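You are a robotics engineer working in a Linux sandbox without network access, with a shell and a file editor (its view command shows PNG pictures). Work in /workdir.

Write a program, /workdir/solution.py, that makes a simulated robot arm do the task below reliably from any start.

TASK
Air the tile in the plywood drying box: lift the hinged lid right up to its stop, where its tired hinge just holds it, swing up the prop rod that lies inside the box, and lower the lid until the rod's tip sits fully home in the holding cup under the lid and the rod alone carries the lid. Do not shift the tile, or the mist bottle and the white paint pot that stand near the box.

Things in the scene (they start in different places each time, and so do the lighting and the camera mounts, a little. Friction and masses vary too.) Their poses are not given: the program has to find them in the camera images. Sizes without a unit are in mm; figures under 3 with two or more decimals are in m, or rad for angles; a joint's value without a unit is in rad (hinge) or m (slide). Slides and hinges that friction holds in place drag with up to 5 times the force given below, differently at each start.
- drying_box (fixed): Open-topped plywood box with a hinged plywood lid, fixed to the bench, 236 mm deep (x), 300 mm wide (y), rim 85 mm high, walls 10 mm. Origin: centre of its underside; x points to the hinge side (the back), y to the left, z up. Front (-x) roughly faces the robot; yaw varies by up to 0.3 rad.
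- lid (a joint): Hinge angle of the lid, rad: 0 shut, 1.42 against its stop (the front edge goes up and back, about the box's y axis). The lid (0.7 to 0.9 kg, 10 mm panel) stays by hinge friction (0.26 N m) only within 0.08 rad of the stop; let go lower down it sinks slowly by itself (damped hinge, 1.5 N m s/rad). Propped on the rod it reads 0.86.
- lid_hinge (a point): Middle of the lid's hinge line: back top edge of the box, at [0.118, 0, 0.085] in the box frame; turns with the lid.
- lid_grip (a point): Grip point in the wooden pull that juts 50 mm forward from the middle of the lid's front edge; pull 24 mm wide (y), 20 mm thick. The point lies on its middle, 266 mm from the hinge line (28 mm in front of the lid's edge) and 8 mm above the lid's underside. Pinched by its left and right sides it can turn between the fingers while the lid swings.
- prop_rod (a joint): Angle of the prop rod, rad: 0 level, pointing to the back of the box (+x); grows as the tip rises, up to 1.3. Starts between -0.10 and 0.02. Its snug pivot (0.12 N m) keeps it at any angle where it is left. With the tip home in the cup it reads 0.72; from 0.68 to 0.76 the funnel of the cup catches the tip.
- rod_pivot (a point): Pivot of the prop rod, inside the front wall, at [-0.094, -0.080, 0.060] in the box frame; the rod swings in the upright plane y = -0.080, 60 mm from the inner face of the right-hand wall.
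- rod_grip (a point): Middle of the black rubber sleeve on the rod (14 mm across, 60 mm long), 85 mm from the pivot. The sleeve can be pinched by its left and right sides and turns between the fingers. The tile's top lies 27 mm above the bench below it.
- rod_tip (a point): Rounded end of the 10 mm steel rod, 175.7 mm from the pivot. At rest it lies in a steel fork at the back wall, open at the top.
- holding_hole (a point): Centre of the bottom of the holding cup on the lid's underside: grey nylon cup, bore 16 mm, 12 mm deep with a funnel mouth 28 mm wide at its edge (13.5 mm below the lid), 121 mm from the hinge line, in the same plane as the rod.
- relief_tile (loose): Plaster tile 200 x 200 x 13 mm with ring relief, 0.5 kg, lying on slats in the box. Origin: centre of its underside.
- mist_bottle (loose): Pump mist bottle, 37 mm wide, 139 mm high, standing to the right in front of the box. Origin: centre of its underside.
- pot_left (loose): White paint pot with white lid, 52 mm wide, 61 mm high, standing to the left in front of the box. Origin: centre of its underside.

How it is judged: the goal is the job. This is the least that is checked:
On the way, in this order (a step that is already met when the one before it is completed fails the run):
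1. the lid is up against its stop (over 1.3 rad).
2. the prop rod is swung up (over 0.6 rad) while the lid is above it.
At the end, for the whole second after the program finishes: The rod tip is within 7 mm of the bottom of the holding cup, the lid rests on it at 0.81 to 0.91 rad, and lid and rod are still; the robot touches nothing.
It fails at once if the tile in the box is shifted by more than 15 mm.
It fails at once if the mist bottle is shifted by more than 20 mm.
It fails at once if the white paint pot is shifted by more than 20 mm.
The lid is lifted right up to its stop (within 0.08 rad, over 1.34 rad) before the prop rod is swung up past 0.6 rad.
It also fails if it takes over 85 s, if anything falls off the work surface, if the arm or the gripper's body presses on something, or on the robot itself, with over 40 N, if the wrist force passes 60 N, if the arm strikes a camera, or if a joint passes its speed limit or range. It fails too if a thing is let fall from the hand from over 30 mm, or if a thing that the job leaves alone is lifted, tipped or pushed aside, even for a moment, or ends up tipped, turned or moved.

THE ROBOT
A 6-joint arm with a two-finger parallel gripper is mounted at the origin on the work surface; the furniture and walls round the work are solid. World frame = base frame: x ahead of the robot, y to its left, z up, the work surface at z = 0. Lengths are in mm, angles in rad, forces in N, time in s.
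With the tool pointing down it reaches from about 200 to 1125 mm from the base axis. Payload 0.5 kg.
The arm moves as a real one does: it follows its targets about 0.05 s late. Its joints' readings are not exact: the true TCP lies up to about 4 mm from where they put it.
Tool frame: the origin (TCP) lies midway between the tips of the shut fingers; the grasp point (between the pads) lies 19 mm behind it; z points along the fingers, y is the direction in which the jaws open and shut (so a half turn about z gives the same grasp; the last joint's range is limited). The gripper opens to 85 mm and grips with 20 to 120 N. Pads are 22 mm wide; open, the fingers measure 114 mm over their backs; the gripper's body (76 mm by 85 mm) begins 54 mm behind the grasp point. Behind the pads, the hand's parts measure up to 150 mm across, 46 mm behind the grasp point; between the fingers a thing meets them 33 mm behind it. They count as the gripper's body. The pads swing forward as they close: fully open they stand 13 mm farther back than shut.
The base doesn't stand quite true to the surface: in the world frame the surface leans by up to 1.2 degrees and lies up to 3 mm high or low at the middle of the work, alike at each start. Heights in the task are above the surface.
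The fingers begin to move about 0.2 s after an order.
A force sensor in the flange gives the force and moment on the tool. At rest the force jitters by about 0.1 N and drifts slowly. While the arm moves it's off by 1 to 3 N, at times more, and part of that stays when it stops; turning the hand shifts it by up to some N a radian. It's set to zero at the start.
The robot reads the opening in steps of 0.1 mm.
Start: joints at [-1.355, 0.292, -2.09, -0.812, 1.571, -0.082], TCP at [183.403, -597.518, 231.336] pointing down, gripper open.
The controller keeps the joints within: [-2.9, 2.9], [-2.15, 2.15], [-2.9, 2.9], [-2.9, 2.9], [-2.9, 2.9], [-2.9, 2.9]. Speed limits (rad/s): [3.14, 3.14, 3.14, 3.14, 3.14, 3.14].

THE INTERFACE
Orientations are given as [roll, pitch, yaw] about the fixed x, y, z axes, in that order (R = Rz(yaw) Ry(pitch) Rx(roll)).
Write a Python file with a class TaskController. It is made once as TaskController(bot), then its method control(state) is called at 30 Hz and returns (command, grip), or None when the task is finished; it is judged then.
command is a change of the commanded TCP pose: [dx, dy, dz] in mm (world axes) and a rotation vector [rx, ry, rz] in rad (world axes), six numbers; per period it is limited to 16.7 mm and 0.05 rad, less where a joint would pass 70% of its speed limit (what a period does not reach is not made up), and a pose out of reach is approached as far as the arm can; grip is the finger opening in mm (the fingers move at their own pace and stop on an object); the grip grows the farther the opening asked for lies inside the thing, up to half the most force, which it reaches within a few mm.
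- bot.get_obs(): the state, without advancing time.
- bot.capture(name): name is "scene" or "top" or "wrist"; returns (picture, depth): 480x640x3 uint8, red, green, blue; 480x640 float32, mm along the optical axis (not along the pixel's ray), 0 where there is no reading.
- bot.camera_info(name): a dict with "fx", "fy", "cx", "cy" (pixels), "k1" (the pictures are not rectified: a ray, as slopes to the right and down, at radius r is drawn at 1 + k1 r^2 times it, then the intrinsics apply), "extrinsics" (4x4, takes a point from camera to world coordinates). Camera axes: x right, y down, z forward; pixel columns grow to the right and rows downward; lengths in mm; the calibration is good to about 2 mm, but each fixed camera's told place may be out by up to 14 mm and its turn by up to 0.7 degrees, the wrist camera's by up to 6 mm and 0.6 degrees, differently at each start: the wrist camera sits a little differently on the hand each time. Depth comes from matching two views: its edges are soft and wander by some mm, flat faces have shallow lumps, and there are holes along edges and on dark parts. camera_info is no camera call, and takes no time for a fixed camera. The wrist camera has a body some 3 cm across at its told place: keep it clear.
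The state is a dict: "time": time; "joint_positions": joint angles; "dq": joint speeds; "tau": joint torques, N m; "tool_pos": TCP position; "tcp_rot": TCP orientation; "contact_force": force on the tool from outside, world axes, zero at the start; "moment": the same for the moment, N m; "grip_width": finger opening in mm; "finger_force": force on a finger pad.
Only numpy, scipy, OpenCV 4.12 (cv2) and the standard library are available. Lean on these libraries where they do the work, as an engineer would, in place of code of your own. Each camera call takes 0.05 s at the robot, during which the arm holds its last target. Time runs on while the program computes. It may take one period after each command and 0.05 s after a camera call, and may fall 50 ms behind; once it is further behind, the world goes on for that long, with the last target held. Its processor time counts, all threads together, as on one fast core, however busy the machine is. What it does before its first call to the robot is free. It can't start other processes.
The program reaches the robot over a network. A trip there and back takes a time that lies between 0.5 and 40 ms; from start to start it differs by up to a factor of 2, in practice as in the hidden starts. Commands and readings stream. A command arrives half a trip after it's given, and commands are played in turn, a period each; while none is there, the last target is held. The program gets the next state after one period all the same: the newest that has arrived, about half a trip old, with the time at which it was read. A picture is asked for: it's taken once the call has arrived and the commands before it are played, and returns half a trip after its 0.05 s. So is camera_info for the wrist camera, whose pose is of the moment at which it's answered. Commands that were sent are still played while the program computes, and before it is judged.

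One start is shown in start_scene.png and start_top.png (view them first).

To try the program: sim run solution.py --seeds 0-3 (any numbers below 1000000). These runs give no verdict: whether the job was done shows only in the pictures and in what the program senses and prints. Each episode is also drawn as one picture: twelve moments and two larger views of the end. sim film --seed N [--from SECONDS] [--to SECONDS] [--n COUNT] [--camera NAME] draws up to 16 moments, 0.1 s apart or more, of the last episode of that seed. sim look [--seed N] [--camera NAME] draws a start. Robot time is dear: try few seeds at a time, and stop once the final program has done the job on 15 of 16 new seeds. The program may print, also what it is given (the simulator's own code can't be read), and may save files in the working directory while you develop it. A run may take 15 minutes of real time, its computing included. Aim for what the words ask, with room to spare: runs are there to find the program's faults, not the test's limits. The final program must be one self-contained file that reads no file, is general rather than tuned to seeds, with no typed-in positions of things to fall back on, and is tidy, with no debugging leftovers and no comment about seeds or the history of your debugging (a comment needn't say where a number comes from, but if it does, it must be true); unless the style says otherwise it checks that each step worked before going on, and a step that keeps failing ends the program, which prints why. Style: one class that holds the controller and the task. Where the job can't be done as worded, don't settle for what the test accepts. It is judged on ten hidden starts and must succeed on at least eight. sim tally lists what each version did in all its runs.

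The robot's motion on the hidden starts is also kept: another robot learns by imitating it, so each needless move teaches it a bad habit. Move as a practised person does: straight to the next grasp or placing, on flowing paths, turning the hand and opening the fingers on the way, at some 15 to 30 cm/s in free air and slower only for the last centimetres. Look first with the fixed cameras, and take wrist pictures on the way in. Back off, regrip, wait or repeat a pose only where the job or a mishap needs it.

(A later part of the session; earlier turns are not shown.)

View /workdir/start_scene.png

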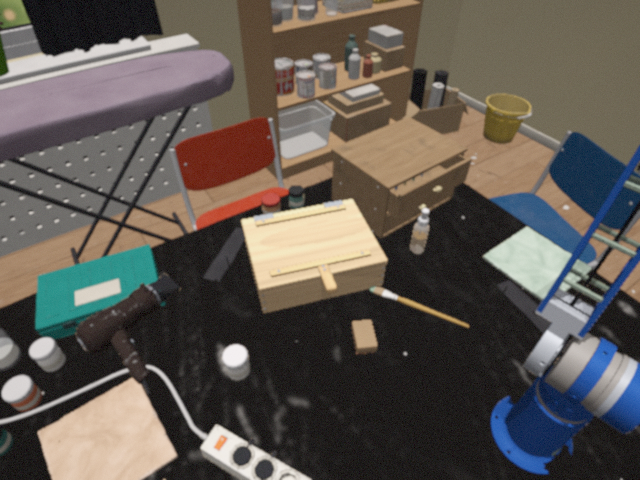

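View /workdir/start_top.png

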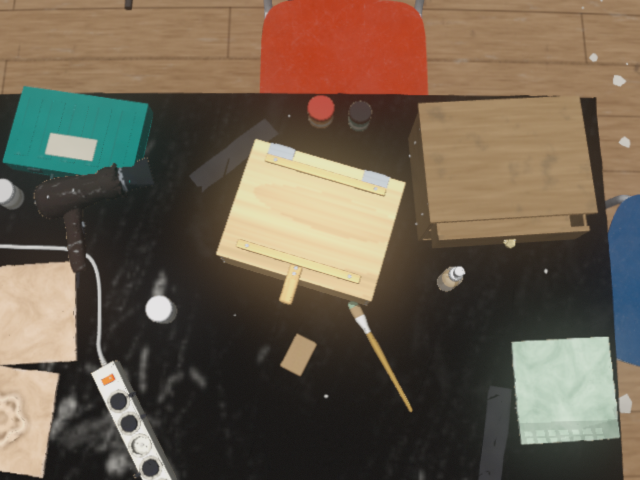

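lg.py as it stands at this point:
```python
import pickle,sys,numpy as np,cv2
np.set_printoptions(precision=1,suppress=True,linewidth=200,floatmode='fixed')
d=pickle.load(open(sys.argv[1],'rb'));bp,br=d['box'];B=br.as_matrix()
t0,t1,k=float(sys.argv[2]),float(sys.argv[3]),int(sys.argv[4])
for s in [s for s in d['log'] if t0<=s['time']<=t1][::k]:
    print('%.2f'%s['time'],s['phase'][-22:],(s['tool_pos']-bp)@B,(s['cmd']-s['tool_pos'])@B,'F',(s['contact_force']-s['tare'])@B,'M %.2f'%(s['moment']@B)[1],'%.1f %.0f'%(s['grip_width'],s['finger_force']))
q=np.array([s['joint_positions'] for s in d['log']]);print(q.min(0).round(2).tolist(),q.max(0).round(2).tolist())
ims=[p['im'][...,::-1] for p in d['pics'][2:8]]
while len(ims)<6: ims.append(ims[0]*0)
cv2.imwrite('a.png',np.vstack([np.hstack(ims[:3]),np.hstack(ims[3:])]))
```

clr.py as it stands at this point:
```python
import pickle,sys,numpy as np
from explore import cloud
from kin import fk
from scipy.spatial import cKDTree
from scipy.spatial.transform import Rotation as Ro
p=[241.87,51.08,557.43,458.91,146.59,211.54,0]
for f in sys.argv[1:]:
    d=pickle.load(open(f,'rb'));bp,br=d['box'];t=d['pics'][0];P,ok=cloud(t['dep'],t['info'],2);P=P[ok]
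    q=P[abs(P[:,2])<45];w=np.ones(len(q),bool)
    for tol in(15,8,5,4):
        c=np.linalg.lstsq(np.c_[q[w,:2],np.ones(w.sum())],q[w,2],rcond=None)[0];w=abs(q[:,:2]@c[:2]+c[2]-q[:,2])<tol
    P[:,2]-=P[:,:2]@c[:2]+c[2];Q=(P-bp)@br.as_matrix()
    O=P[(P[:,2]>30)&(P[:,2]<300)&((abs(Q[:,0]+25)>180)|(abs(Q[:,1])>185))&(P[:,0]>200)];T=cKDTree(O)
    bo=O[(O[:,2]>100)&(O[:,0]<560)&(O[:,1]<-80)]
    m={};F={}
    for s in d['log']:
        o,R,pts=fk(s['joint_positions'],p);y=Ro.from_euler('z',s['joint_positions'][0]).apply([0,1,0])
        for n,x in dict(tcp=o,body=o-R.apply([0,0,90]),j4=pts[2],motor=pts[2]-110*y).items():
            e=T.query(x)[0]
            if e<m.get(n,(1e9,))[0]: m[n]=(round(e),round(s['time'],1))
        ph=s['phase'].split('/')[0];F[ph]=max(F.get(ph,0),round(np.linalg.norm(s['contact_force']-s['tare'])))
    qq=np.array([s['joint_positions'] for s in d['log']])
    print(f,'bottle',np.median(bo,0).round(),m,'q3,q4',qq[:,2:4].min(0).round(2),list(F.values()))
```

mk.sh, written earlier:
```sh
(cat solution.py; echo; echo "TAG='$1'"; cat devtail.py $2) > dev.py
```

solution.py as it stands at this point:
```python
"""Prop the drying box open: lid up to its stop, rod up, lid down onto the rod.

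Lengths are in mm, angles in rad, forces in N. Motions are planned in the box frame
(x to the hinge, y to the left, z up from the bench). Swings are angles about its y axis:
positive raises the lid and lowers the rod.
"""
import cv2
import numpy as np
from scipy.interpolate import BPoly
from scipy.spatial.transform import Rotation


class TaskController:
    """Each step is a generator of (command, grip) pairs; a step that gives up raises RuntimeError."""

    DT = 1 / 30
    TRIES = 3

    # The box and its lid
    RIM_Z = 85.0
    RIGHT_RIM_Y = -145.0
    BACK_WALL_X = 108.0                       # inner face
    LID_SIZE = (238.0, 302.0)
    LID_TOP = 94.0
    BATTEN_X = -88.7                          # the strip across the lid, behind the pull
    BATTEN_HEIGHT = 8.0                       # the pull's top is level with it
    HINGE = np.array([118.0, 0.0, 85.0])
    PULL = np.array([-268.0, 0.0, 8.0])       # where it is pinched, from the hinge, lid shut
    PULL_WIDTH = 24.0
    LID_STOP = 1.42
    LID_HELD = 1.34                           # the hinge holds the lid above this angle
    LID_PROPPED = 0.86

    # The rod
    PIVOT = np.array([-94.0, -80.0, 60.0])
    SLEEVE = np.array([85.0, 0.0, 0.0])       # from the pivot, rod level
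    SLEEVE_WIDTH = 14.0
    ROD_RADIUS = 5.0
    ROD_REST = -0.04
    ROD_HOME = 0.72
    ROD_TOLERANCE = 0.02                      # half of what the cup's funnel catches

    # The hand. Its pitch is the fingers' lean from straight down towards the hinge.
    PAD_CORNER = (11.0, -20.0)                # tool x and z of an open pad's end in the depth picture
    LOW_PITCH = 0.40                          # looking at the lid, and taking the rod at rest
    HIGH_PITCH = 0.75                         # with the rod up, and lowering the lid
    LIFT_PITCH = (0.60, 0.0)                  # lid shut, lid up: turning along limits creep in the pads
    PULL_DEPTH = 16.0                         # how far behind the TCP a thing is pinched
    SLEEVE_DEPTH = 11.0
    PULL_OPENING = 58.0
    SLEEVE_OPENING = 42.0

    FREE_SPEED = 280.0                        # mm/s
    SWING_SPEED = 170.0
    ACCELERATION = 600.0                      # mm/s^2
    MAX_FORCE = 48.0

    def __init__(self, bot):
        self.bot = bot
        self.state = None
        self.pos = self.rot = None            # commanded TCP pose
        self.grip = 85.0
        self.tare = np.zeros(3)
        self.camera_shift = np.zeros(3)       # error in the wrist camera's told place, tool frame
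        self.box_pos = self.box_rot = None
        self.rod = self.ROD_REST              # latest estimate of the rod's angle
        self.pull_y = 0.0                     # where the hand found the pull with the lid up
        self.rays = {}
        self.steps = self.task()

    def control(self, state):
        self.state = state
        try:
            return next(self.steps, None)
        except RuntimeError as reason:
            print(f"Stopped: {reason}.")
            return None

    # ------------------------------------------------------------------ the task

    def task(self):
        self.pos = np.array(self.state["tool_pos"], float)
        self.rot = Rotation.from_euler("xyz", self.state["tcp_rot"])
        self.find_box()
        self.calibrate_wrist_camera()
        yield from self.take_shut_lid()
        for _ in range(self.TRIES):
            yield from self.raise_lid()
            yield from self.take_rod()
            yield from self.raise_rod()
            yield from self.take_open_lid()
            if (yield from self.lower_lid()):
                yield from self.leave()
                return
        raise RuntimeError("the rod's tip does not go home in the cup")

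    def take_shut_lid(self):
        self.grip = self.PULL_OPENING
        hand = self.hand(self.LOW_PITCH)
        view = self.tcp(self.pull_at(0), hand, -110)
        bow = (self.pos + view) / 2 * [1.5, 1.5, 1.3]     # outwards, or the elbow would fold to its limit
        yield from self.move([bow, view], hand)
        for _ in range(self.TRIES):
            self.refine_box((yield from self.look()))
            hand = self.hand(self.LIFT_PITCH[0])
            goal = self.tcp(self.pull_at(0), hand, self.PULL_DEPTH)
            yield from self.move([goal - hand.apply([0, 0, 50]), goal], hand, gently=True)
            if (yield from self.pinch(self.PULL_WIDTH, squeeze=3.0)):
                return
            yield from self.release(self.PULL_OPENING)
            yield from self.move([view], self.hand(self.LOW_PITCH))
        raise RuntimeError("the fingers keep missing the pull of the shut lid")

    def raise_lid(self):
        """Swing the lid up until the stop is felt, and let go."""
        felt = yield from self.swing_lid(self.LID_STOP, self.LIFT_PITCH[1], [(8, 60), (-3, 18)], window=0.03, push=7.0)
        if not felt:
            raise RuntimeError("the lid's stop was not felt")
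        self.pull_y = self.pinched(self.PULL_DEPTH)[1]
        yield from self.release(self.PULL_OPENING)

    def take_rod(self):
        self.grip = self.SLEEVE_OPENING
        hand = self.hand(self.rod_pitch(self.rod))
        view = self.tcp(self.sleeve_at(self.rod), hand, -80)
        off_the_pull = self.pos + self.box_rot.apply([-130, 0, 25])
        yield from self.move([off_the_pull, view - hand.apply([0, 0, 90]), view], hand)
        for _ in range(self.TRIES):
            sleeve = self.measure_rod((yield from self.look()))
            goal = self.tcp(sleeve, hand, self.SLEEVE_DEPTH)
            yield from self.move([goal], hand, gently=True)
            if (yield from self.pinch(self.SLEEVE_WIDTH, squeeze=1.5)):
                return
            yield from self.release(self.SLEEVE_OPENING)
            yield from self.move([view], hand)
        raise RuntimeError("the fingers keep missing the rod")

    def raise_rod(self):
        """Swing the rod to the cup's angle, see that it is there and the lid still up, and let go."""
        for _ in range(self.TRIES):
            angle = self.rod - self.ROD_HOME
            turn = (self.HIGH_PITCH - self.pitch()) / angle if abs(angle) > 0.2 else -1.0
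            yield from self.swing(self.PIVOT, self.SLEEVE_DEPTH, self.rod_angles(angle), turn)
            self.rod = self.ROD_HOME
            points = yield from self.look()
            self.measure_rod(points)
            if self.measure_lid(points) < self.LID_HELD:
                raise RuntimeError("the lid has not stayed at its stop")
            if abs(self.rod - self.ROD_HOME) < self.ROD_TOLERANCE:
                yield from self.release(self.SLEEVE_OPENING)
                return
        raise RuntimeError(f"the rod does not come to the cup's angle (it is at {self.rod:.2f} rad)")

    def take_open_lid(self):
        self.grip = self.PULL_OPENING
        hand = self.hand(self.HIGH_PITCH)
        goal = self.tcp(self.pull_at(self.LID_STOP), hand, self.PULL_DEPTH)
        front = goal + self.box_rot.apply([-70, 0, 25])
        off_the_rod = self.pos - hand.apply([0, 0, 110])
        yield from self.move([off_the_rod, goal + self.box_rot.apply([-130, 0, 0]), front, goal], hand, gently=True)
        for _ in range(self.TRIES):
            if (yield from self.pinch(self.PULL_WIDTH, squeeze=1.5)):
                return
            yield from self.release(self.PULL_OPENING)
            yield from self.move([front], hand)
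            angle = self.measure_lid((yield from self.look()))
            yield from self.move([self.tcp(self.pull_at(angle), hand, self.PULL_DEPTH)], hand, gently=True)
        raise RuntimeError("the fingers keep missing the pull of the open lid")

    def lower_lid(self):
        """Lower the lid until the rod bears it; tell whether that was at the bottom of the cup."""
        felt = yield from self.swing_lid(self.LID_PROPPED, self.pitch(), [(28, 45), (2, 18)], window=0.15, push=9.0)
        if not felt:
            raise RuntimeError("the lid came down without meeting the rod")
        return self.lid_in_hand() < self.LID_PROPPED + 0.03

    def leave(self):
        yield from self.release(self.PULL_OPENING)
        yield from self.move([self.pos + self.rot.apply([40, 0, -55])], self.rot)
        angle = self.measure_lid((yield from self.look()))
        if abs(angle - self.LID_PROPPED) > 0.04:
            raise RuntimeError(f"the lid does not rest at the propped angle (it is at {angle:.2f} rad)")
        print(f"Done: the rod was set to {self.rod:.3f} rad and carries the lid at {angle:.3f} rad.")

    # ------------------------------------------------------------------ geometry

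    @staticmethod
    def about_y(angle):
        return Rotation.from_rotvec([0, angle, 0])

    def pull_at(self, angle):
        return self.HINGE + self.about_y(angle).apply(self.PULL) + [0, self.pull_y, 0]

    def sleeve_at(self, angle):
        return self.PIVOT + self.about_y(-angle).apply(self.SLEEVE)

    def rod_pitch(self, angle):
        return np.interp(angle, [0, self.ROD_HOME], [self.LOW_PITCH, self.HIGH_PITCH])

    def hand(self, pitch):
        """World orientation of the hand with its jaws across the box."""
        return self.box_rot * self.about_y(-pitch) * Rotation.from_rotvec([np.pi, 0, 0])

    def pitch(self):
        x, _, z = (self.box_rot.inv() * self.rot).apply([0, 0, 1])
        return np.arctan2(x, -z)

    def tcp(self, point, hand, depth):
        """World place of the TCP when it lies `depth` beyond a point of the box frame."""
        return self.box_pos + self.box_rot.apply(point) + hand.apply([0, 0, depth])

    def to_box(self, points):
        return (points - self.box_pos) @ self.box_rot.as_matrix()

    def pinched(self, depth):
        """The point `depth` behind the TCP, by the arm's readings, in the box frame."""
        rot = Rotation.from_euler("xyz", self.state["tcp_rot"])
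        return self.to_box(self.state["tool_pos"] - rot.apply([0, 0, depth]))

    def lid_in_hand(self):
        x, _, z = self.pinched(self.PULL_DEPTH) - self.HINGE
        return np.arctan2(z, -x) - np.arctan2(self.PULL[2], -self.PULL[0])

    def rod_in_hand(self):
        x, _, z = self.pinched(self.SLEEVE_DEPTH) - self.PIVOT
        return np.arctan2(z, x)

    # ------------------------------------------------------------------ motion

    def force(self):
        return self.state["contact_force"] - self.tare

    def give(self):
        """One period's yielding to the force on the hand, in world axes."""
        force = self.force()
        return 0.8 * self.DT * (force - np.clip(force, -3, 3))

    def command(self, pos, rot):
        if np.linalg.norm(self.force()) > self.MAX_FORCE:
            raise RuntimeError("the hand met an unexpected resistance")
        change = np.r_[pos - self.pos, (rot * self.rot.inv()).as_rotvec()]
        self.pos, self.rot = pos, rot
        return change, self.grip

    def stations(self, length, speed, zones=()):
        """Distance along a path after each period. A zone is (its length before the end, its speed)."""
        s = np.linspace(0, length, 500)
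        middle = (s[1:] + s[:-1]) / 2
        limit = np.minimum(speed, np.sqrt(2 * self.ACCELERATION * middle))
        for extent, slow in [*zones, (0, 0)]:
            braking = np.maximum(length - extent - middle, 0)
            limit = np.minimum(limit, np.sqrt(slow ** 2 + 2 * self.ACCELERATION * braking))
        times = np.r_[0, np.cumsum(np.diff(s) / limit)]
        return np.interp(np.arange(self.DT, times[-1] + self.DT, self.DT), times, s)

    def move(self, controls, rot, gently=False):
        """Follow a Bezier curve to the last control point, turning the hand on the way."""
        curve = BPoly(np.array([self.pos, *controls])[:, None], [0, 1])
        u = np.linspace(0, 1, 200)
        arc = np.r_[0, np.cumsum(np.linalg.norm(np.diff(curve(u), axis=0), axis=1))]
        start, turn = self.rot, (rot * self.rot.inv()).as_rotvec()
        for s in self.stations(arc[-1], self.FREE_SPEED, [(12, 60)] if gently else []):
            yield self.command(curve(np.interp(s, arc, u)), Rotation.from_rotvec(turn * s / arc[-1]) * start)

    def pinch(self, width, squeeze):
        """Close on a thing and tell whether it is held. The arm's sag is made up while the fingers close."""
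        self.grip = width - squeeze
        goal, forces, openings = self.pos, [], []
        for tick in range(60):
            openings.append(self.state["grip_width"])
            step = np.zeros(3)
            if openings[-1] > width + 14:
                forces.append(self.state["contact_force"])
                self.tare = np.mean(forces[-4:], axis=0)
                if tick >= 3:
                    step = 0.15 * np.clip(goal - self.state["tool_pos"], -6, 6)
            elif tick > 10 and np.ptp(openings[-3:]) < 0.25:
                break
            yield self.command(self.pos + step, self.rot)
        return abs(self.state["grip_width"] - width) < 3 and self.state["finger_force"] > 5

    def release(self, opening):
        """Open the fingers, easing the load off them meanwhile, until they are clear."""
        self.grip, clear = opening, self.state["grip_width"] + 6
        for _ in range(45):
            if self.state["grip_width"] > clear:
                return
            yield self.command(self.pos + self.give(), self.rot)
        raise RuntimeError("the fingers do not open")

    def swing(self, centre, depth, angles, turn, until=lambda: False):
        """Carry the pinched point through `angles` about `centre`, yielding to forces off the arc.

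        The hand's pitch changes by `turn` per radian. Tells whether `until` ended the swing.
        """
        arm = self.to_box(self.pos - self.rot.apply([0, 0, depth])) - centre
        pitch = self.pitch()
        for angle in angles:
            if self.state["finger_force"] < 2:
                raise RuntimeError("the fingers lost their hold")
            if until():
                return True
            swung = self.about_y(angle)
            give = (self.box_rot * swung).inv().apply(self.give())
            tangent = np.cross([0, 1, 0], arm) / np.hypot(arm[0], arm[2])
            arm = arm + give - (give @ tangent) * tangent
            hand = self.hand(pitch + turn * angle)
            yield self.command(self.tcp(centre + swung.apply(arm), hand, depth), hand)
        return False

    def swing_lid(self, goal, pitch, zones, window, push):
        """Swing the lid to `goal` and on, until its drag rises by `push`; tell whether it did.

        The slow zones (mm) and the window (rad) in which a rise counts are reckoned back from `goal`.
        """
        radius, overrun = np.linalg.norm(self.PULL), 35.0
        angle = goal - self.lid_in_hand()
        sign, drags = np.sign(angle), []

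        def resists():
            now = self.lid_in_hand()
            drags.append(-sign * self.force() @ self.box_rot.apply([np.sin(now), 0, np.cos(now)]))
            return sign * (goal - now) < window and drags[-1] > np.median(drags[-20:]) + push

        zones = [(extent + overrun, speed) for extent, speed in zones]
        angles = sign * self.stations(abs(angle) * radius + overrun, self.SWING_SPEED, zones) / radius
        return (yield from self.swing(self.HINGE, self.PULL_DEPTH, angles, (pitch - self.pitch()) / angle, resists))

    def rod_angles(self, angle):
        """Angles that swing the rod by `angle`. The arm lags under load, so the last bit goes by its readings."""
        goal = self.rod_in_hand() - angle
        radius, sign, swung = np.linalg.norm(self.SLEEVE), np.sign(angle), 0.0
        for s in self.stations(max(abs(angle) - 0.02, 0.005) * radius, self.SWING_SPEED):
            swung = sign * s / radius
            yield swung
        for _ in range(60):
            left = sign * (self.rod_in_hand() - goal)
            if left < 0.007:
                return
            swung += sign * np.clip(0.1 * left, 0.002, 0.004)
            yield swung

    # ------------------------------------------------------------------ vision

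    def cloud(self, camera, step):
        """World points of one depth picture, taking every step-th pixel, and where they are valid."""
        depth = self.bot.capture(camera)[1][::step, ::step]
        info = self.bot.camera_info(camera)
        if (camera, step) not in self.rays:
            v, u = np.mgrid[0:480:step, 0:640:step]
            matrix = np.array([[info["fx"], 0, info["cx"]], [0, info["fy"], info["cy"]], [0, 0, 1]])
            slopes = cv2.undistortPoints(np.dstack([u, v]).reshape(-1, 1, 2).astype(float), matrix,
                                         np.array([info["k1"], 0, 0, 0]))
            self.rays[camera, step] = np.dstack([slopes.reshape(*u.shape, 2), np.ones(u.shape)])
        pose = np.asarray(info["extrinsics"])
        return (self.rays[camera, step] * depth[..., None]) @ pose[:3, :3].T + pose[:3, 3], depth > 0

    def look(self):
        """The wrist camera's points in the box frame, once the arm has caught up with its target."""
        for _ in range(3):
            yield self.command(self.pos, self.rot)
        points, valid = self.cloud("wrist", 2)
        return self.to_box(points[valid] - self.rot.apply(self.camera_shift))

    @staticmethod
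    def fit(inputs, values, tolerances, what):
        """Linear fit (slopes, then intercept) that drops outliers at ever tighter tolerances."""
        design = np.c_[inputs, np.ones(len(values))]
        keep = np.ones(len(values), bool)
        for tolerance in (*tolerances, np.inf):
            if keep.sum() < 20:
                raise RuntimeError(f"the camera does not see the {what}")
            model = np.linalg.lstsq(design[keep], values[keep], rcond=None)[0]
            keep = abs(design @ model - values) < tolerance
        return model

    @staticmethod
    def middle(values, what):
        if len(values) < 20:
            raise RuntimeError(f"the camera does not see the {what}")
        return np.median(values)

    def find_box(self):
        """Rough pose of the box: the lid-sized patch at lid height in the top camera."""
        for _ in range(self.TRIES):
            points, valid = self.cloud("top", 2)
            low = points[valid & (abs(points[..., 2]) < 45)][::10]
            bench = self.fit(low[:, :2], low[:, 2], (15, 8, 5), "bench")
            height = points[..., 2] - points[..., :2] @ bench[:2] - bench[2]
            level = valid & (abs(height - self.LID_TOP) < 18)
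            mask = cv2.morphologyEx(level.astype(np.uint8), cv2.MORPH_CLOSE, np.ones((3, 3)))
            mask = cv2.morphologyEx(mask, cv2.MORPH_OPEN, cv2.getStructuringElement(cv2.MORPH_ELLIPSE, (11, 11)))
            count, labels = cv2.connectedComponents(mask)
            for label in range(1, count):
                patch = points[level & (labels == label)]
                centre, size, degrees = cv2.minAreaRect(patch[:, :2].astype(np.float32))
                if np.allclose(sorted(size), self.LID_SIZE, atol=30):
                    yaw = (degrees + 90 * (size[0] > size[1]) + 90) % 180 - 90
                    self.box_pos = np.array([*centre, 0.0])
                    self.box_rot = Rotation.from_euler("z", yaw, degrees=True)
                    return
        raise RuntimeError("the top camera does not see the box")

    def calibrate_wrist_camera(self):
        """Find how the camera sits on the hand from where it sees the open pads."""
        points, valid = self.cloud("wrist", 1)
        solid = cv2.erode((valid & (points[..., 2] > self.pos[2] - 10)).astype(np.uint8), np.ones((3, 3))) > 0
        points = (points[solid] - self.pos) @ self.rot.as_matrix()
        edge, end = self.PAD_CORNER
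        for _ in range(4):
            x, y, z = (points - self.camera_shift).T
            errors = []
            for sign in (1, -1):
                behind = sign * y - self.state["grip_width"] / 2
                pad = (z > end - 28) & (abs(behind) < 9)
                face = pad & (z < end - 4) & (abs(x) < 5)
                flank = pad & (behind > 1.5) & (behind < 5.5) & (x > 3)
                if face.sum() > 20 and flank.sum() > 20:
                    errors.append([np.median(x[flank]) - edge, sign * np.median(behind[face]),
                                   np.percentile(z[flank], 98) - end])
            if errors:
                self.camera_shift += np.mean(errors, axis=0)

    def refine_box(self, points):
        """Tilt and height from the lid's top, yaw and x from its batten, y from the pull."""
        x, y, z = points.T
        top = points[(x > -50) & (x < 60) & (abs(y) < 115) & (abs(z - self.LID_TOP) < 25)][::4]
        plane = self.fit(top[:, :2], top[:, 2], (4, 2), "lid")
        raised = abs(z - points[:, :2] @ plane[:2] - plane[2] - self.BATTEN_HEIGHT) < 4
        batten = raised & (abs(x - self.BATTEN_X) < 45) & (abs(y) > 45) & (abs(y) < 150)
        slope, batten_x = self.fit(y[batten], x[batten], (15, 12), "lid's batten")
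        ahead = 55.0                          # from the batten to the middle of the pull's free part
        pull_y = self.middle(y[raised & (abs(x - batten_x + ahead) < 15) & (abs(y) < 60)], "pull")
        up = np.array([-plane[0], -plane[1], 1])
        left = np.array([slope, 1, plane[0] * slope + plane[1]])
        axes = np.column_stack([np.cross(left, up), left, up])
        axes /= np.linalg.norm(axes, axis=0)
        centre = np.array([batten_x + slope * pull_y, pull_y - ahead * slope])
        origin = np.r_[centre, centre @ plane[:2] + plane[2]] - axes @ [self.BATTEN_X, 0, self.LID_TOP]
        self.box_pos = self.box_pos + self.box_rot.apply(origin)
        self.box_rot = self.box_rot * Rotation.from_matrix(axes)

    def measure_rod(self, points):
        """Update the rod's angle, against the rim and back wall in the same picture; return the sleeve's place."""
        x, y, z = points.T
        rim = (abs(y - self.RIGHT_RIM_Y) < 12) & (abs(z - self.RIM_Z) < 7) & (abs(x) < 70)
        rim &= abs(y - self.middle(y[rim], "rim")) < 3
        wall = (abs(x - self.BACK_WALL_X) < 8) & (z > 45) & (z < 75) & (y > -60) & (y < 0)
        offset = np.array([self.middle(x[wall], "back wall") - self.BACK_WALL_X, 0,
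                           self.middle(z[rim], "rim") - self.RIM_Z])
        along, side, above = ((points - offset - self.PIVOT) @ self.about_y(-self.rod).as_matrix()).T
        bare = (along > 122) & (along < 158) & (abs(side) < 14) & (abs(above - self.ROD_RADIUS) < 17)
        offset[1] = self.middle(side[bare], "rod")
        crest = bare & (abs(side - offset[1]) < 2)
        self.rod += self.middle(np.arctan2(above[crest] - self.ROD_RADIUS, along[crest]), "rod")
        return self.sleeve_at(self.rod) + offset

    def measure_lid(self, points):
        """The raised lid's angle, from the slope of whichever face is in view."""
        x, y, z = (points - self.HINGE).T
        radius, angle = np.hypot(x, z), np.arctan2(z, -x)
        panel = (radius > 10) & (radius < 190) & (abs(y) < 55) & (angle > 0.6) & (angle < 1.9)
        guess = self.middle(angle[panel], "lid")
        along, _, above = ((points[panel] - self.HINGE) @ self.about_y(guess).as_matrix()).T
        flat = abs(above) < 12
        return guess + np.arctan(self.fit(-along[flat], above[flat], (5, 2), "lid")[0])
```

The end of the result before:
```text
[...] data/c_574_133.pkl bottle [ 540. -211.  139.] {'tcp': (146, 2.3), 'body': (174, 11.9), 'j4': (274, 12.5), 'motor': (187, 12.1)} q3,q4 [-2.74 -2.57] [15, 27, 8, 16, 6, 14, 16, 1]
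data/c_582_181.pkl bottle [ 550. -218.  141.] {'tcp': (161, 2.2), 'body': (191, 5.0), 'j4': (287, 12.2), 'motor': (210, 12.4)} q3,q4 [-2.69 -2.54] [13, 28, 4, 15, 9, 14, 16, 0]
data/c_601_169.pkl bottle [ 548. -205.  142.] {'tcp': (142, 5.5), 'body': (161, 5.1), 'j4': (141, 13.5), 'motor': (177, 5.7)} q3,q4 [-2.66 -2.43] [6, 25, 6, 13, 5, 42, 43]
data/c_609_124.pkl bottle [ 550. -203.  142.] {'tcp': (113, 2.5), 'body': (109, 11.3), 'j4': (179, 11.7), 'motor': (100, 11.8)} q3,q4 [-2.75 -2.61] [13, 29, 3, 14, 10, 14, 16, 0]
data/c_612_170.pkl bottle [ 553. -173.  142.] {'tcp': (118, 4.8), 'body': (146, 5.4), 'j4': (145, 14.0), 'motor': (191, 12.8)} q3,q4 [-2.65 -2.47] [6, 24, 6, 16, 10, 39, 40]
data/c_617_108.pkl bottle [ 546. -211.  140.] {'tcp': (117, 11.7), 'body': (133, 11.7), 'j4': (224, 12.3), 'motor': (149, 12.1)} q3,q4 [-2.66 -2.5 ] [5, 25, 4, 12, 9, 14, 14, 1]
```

```bash
cd /workdir; cat > dr.py <<'E'
import pickle,sys,numpy as np,cv2
from scipy.spatial.transform import Rotation as Ro
img=np.full((900,1400,3),255,np.uint8);rng=np.random.default_rng(1)
for f in sys.argv[1:]:
    d=pickle.load(open(f,'rb'));bp,br=d['box'];B=br.as_matrix();col=tuple(int(c) for c in rng.integers(0,220,3))
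    for ph,sg,y0 in(('raise_lid/swing',1,400),('lower_lid',-1,850)):
        L=[s for s in d['log'] if s['phase'].startswith(ph)];pts=[]
        for i,s in enumerate(L):
            x,_,z=(s['tool_pos']-Ro.from_euler('xyz',s['tcp_rot']).apply([0,0,16])-bp)@B-[118,0,85];a=np.arctan2(z,-x)-.03
            dr=-sg*((s['contact_force']-s['tare'])@B)@[np.sin(a),0,np.cos(a)];pts.append((i*10,y0-dr*10))
            if sg*(a-(1.42 if sg>0 else .86))>0: cv2.circle(img,(i*10,int(y0-dr*10)),3,col,-1)
        cv2.polylines(img,[np.int32(pts)],0,col,1)
        for k in range(0,40,10): cv2.line(img,(0,y0-k*10),(1400,y0-k*10),(200,200,200))
cv2.imwrite('a.png',img)
E
python3 dr.py data/[bc]_*; python3 lg.py data/c_601_169.pkl 17 20 3 >t.txt; cat t.txt;python3 dr.py data/[bc]_*
```

View /workdir/a.png

```text
17.02 ng_lid/swing_lid/swing [ 26.1   1.5 320.6] [-21.3   2.1 -10.0] F [ 6.8 -1.6  5.8] M -1.49 23.4 46
17.12 ng_lid/swing_lid/swing [ 10.8   1.3 313.4] [-19.3   2.3 -10.2] F [ 6.4 -1.8  5.9] M -1.51 23.4 46
17.22 ng_lid/swing_lid/swing [ -2.9   1.2 305.9] [-13.5   2.4  -7.6] F [ 4.0 -2.7  3.7] M -1.31 23.4 46
17.32 ng_lid/swing_lid/swing [-12.7   1.1 299.9] [-7.7  2.3 -4.2] F [ 2.8 -5.4  2.9] M -1.09 23.4 46
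17.42 ng_lid/swing_lid/swing [-18.4   1.1 296.2] [-5.7  2.2 -3.0] F [ 5.6 -4.4 -1.8] M -0.93 23.4 46
17.52 ng_lid/swing_lid/swing [-23.1   1.0 293.1] [-4.4  2.2 -2.9] F [10.4 -1.7 -8.3] M -0.61 23.4 45
17.62 ng_lid/swing_lid/swing [-27.2   1.0 290.3] [-3.4  2.4 -3.5] F [ 12.5   0.7 -10.6] M -0.50 23.4 45
17.72 ng_lid/swing_lid/swing [-30.1   1.0 288.2] [-3.6  2.5 -4.7] F [10.5 -1.3 -8.1] M -0.68 23.4 45
17.82 ng_lid/swing_lid/swing [-33.0   1.0 286.0] [-3.8  2.5 -5.5] F [ 9.0 -2.2 -5.0] M -0.72 23.4 46
17.92 ng_lid/swing_lid/swing [-35.9   0.9 283.8] [-2.2  2.5 -4.7] F [ 6.8 -3.5 -2.9] M -0.63 23.4 46
18.02 ng_lid/swing_lid/swing [-37.4   0.9 282.7] [-2.0  2.5 -4.8] F [ 7.4 -2.7 -2.7] M -0.72 23.4 46
18.12 ng_lid/swing_lid/swing [-38.5   0.9 281.7] [-2.1  2.4 -5.1] F [ 7.1 -3.0 -2.2] M -0.77 23.4 46
18.22 ng_lid/swing_lid/swing [-39.8   0.9 280.7] [-2.1  2.3 -5.4] F [ 7.3 -3.3 -1.9] M -0.74 23.4 46
18.32 ng_lid/swing_lid/swing [-41.0   0.9 279.7] [-2.1  2.3 -5.6] F [ 7.0 -2.9 -2.1] M -0.81 23.4 46
18.42 ng_lid/swing_lid/swing [-42.3   0.9 278.7] [-2.1  2.2 -5.8] F [ 6.4 -3.2 -2.4] M -0.76 23.4 47
18.52 ng_lid/swing_lid/swing [-42.9   0.9 278.2] [-2.7  2.1 -6.7] F [ 9.7 -2.9 -1.1] M -1.27 23.4 46
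18.62 ng_lid/swing_lid/swing [-43.0   0.9 278.0] [-3.6  2.1 -8.0] F [10.8 -2.6  1.0] M -1.58 23.4 46
18.72 ng_lid/swing_lid/swing [-43.2   0.9 277.9] [-4.5  2.0 -9.4] F [12.7 -3.0  3.2] M -1.87 23.4 46
18.82 ng_lid/swing_lid/swing [-43.3   0.9 277.8] [ -5.4   1.9 -10.8] F [13.9 -2.8  5.9] M -2.12 23.4 47
18.92 ng_lid/swing_lid/swing [-43.4   0.9 277.7] [ -6.4   1.8 -12.1] F [14.7 -3.4  8.3] M -2.39 23.4 47
19.02 ng_lid/swing_lid/swing [-43.5   0.9 277.6] [ -7.4   1.7 -13.4] F [17.0 -3.7 10.1] M -2.67 23.4 47
19.12 ng_lid/swing_lid/swing [-43.6   0.9 277.6] [ -8.4   1.5 -14.8] F [18.2 -3.1 12.1] M -2.96 23.4 47
19.22 ng_lid/swing_lid/swing [-43.7   1.0 277.5] [ -9.4   1.4 -16.1] F [20.5 -4.1 14.7] M -3.22 23.4 47
19.32 ng_lid/swing_lid/swing [-43.7   1.0 277.4] [-10.4   1.3 -17.5] F [21.7 -3.4 16.2] M -3.61 23.4 47
19.42 ng_lid/swing_lid/swing [-43.8   1.0 277.4] [-11.4   1.2 -18.8] F [23.4 -3.1 18.8] M -3.90 23.4 47
19.52 ng_lid/swing_lid/swing [-43.9   1.0 277.3] [-12.3   1.1 -20.2] F [26.0 -2.8 20.0] M -4.30 23.4 48
19.62 ng_lid/swing_lid/swing [-44.0   1.0 277.3] [-13.4   0.9 -21.5] F [26.5 -3.5 22.7] M -4.58 23.4 48
19.72 ng_lid/swing_lid/swing [-44.0   1.0 277.2] [-14.3   0.8 -22.9] F [28.5 -3.3 24.1] M -5.06 23.4 49
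19.82 ng_lid/swing_lid/swing [-44.1   1.0 277.1] [-15.3   0.7 -24.3] F [29.8 -3.4 25.7] M -5.42 23.4 50
19.92 ng_lid/swing_lid/swing [-44.2   1.0 277.1] [-15.9   0.6 -25.4] F [31.1 -3.5 27.5] M -5.84 23.4 50
[-1.35, -0.03, -2.66, -2.43, 1.14, -0.08] [0.52, 0.81, -1.76, -0.45, 1.61, 0.75]
```

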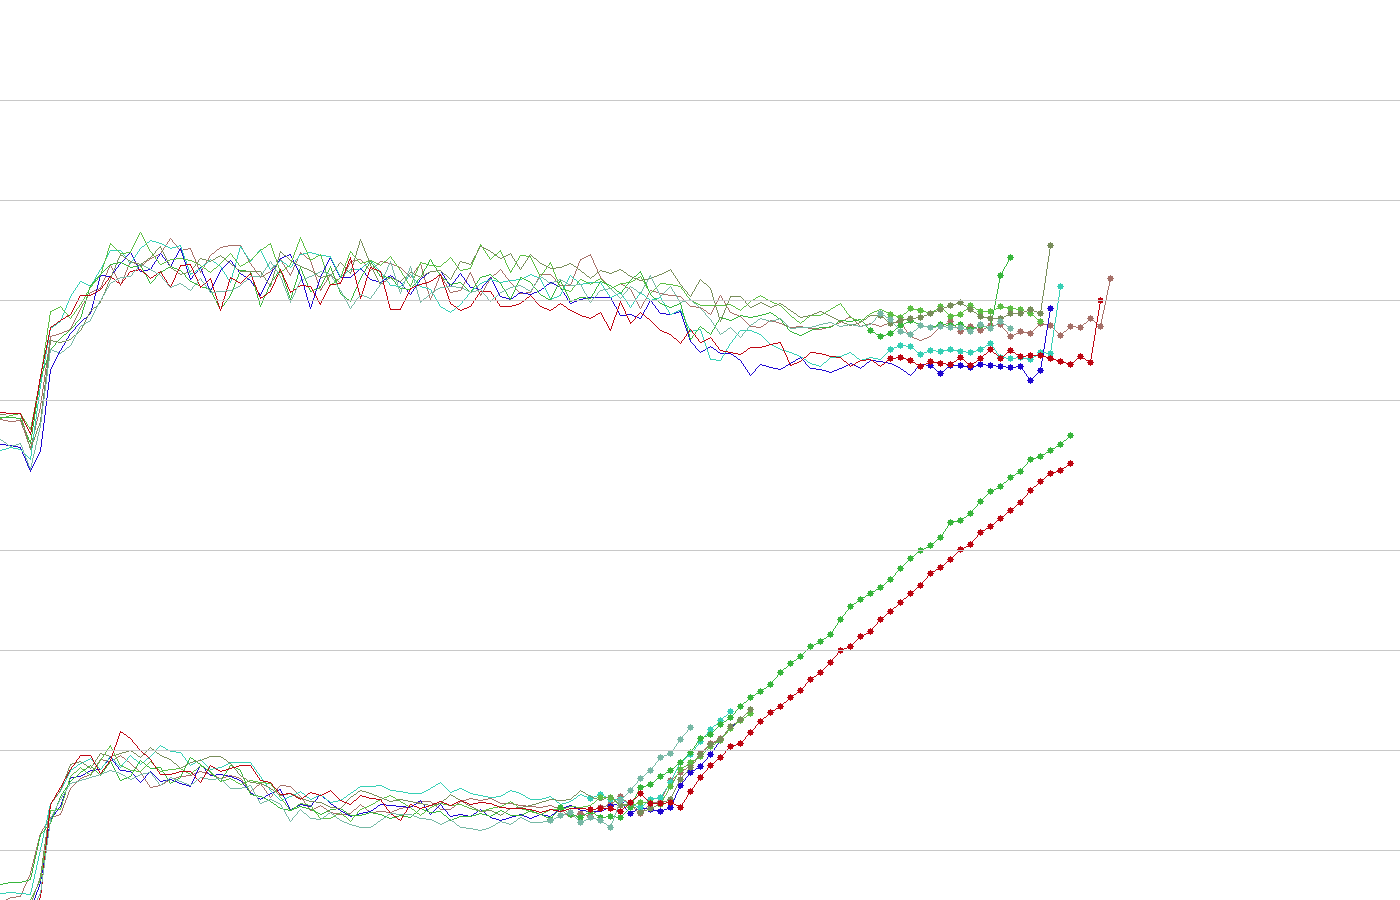

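```bash
cd /workdir; python3 - <<'E'
s=open('solution.py').read()
def rep(a,b):
    global s
    assert s.count(a)==1,a
    s=s.replace(a,b)
rep("sign, drags = np.sign(angle), []","sign, drags, levels = np.sign(angle), [], []")
rep("""            return sign * (goal - now) < window and drags[-1] > np.median(drags[-20:]) + push
""","""            if sign * (goal - now) > window:
                return False
            levels.append(np.median(drags[-15:]))
            return drags[-1] > min(levels) + push
""")
rep("until its drag rises by `push`; tell whether it did.","until its drag is `push` over its lowest level; tell if it was.")
open('solution.py','w').write(s)
E
sed -i 's/m\[n\]=(round(e),round(s\[.time.\],1))/m[n]=(round(e),round(s["time"],1),x.round().tolist(),O[T.query(x)[1]].round().tolist())/' clr.py; python3 clr.py data/c_609_124.pkl data/b_594*
cat wrap.py > fault.py; cat >> fault.py <<'E'
_B2=TaskController
class TaskController(_B2):
    n=0; k=0; m=0
    def pinch(s,w,squeeze):
        s.n+=1; r=yield from super().pinch(w,squeeze); return r and s.n not in (1,3,5)
    def rod_angles(s,a):
        s.k+=1; return super().rod_angles(a-0.05*(s.k==1))
    def raise_rod(s):
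        s.m+=1; yield from super().raise_rod()
        if s.m==1:   # then misplace the rod so the lid lands beside the bore
            yield from _Base.pinch(s,14,1.5); yield from s.swing(s.PIVOT,s.SLEEVE_DEPTH,s.rod_angles(0.07),-1.0); yield from s.release(42)
E
sh mk.sh f fault.py; sim run dev.py --seeds 15
```

```text
data/c_609_124.pkl bottle [ 550. -203.  142.] {'tcp': (113, 2.5, [422.0, -113.0, 232.0], [465.0, -129.0, 128.0]), 'body': (109, 11.3, [572.0, 28.0, 164.0], [577.0, -82.0, 160.0]), 'j4': (179, 11.7, [407.0, 29.0, 190.0], [465.0, -129.0, 128.0]), 'motor': (100, 11.8, [402.0, -80.0, 189.0], [465.0, -129.0, 128.0])} q3,q4 [-2.75 -2.61] [13, 29, 3, 14, 10, 14, 16, 0]
data/b_594_182.pkl bottle [ 543. -216.  141.] {'tcp': (112, 2.4, [397.0, -125.0, 236.0], [433.0, -128.0, 129.0]), 'body': (165, 11.5, [561.0, 84.0, 170.0], [597.0, -77.0, 165.0]), 'j4': (203, 13.7, [347.0, 57.0, 161.0], [430.0, -125.0, 124.0]), 'motor': (110, 11.9, [403.0, -39.0, 188.0], [433.0, -128.0, 129.0])} q3,q4 [-2.75 -2.61] [12, 30, 7, 14, 11, 15, 16, 1]
seed 15: ran (40.44 s, 0.05 s of it while the program computed)
  peaks (forces smoothed over 0.04 s; joint_speed as a share of its limit): {'wrist_N': 29.4, 'joint_speed': 0.7}
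  printed:
    box [602. 169.   1.] [ 0.014  0.018 -0.281] [-4. -9.  1.] shift [ 1.3 -4.8  0. ]
    pinch True 22.9 62 F[-5.4  2.8  1.5]
    box [601. 170.   1.] [ 0.014  0.022 -0.281] [-1.  1.  0.] shift [ 1.3 -4.8  0. ]
    pinch True 22.9 62 F[-4.9  1.1  0.8]
    lid in hand 1.449 True
    rod -0.046 [0.9 0.6 0.7]
    pinch True 13.0 25 F[-2.5  2.8 -0.3]
    rod -0.046 [ 1.1 -0.1  0.8]
    pinch True 13.0 25 F[-2.6  3.7  0.7]
    rod 0.792 [0.7 0.7 0.5]
    lid seen 1.412
    rod 0.719 [0.7 0.8 0.6]
    lid seen 1.410
    pinch True 23.4 45 F[-5.6  4.   2.3]
    lid seen 1.416
    pinch True 23.4 44 F[-0.4  5.8  1. ]
    lid in hand 0.947 True
    lid in hand 1.397 True
    rod 0.637 [ 0.5  0.4 -0.6]
    pinch True 13.0 25 F[ 1.7  2.5 -0.4]
    rod 0.722 [0.7 0.6 0.5]
    lid seen 1.416
    pinch True 23.4 45 F[-4.8 -2.2  1.6]
    lid in hand 0.843 True
    lid seen 0.851
    Done: the rod was set to 0.722 rad and carries the lid at 0.851 rad.
    /workdir/data/f_601_170.pkl end 39.0
seed 15 drawn, picture: /workdir/pics/film_16_15.png
1 run
```

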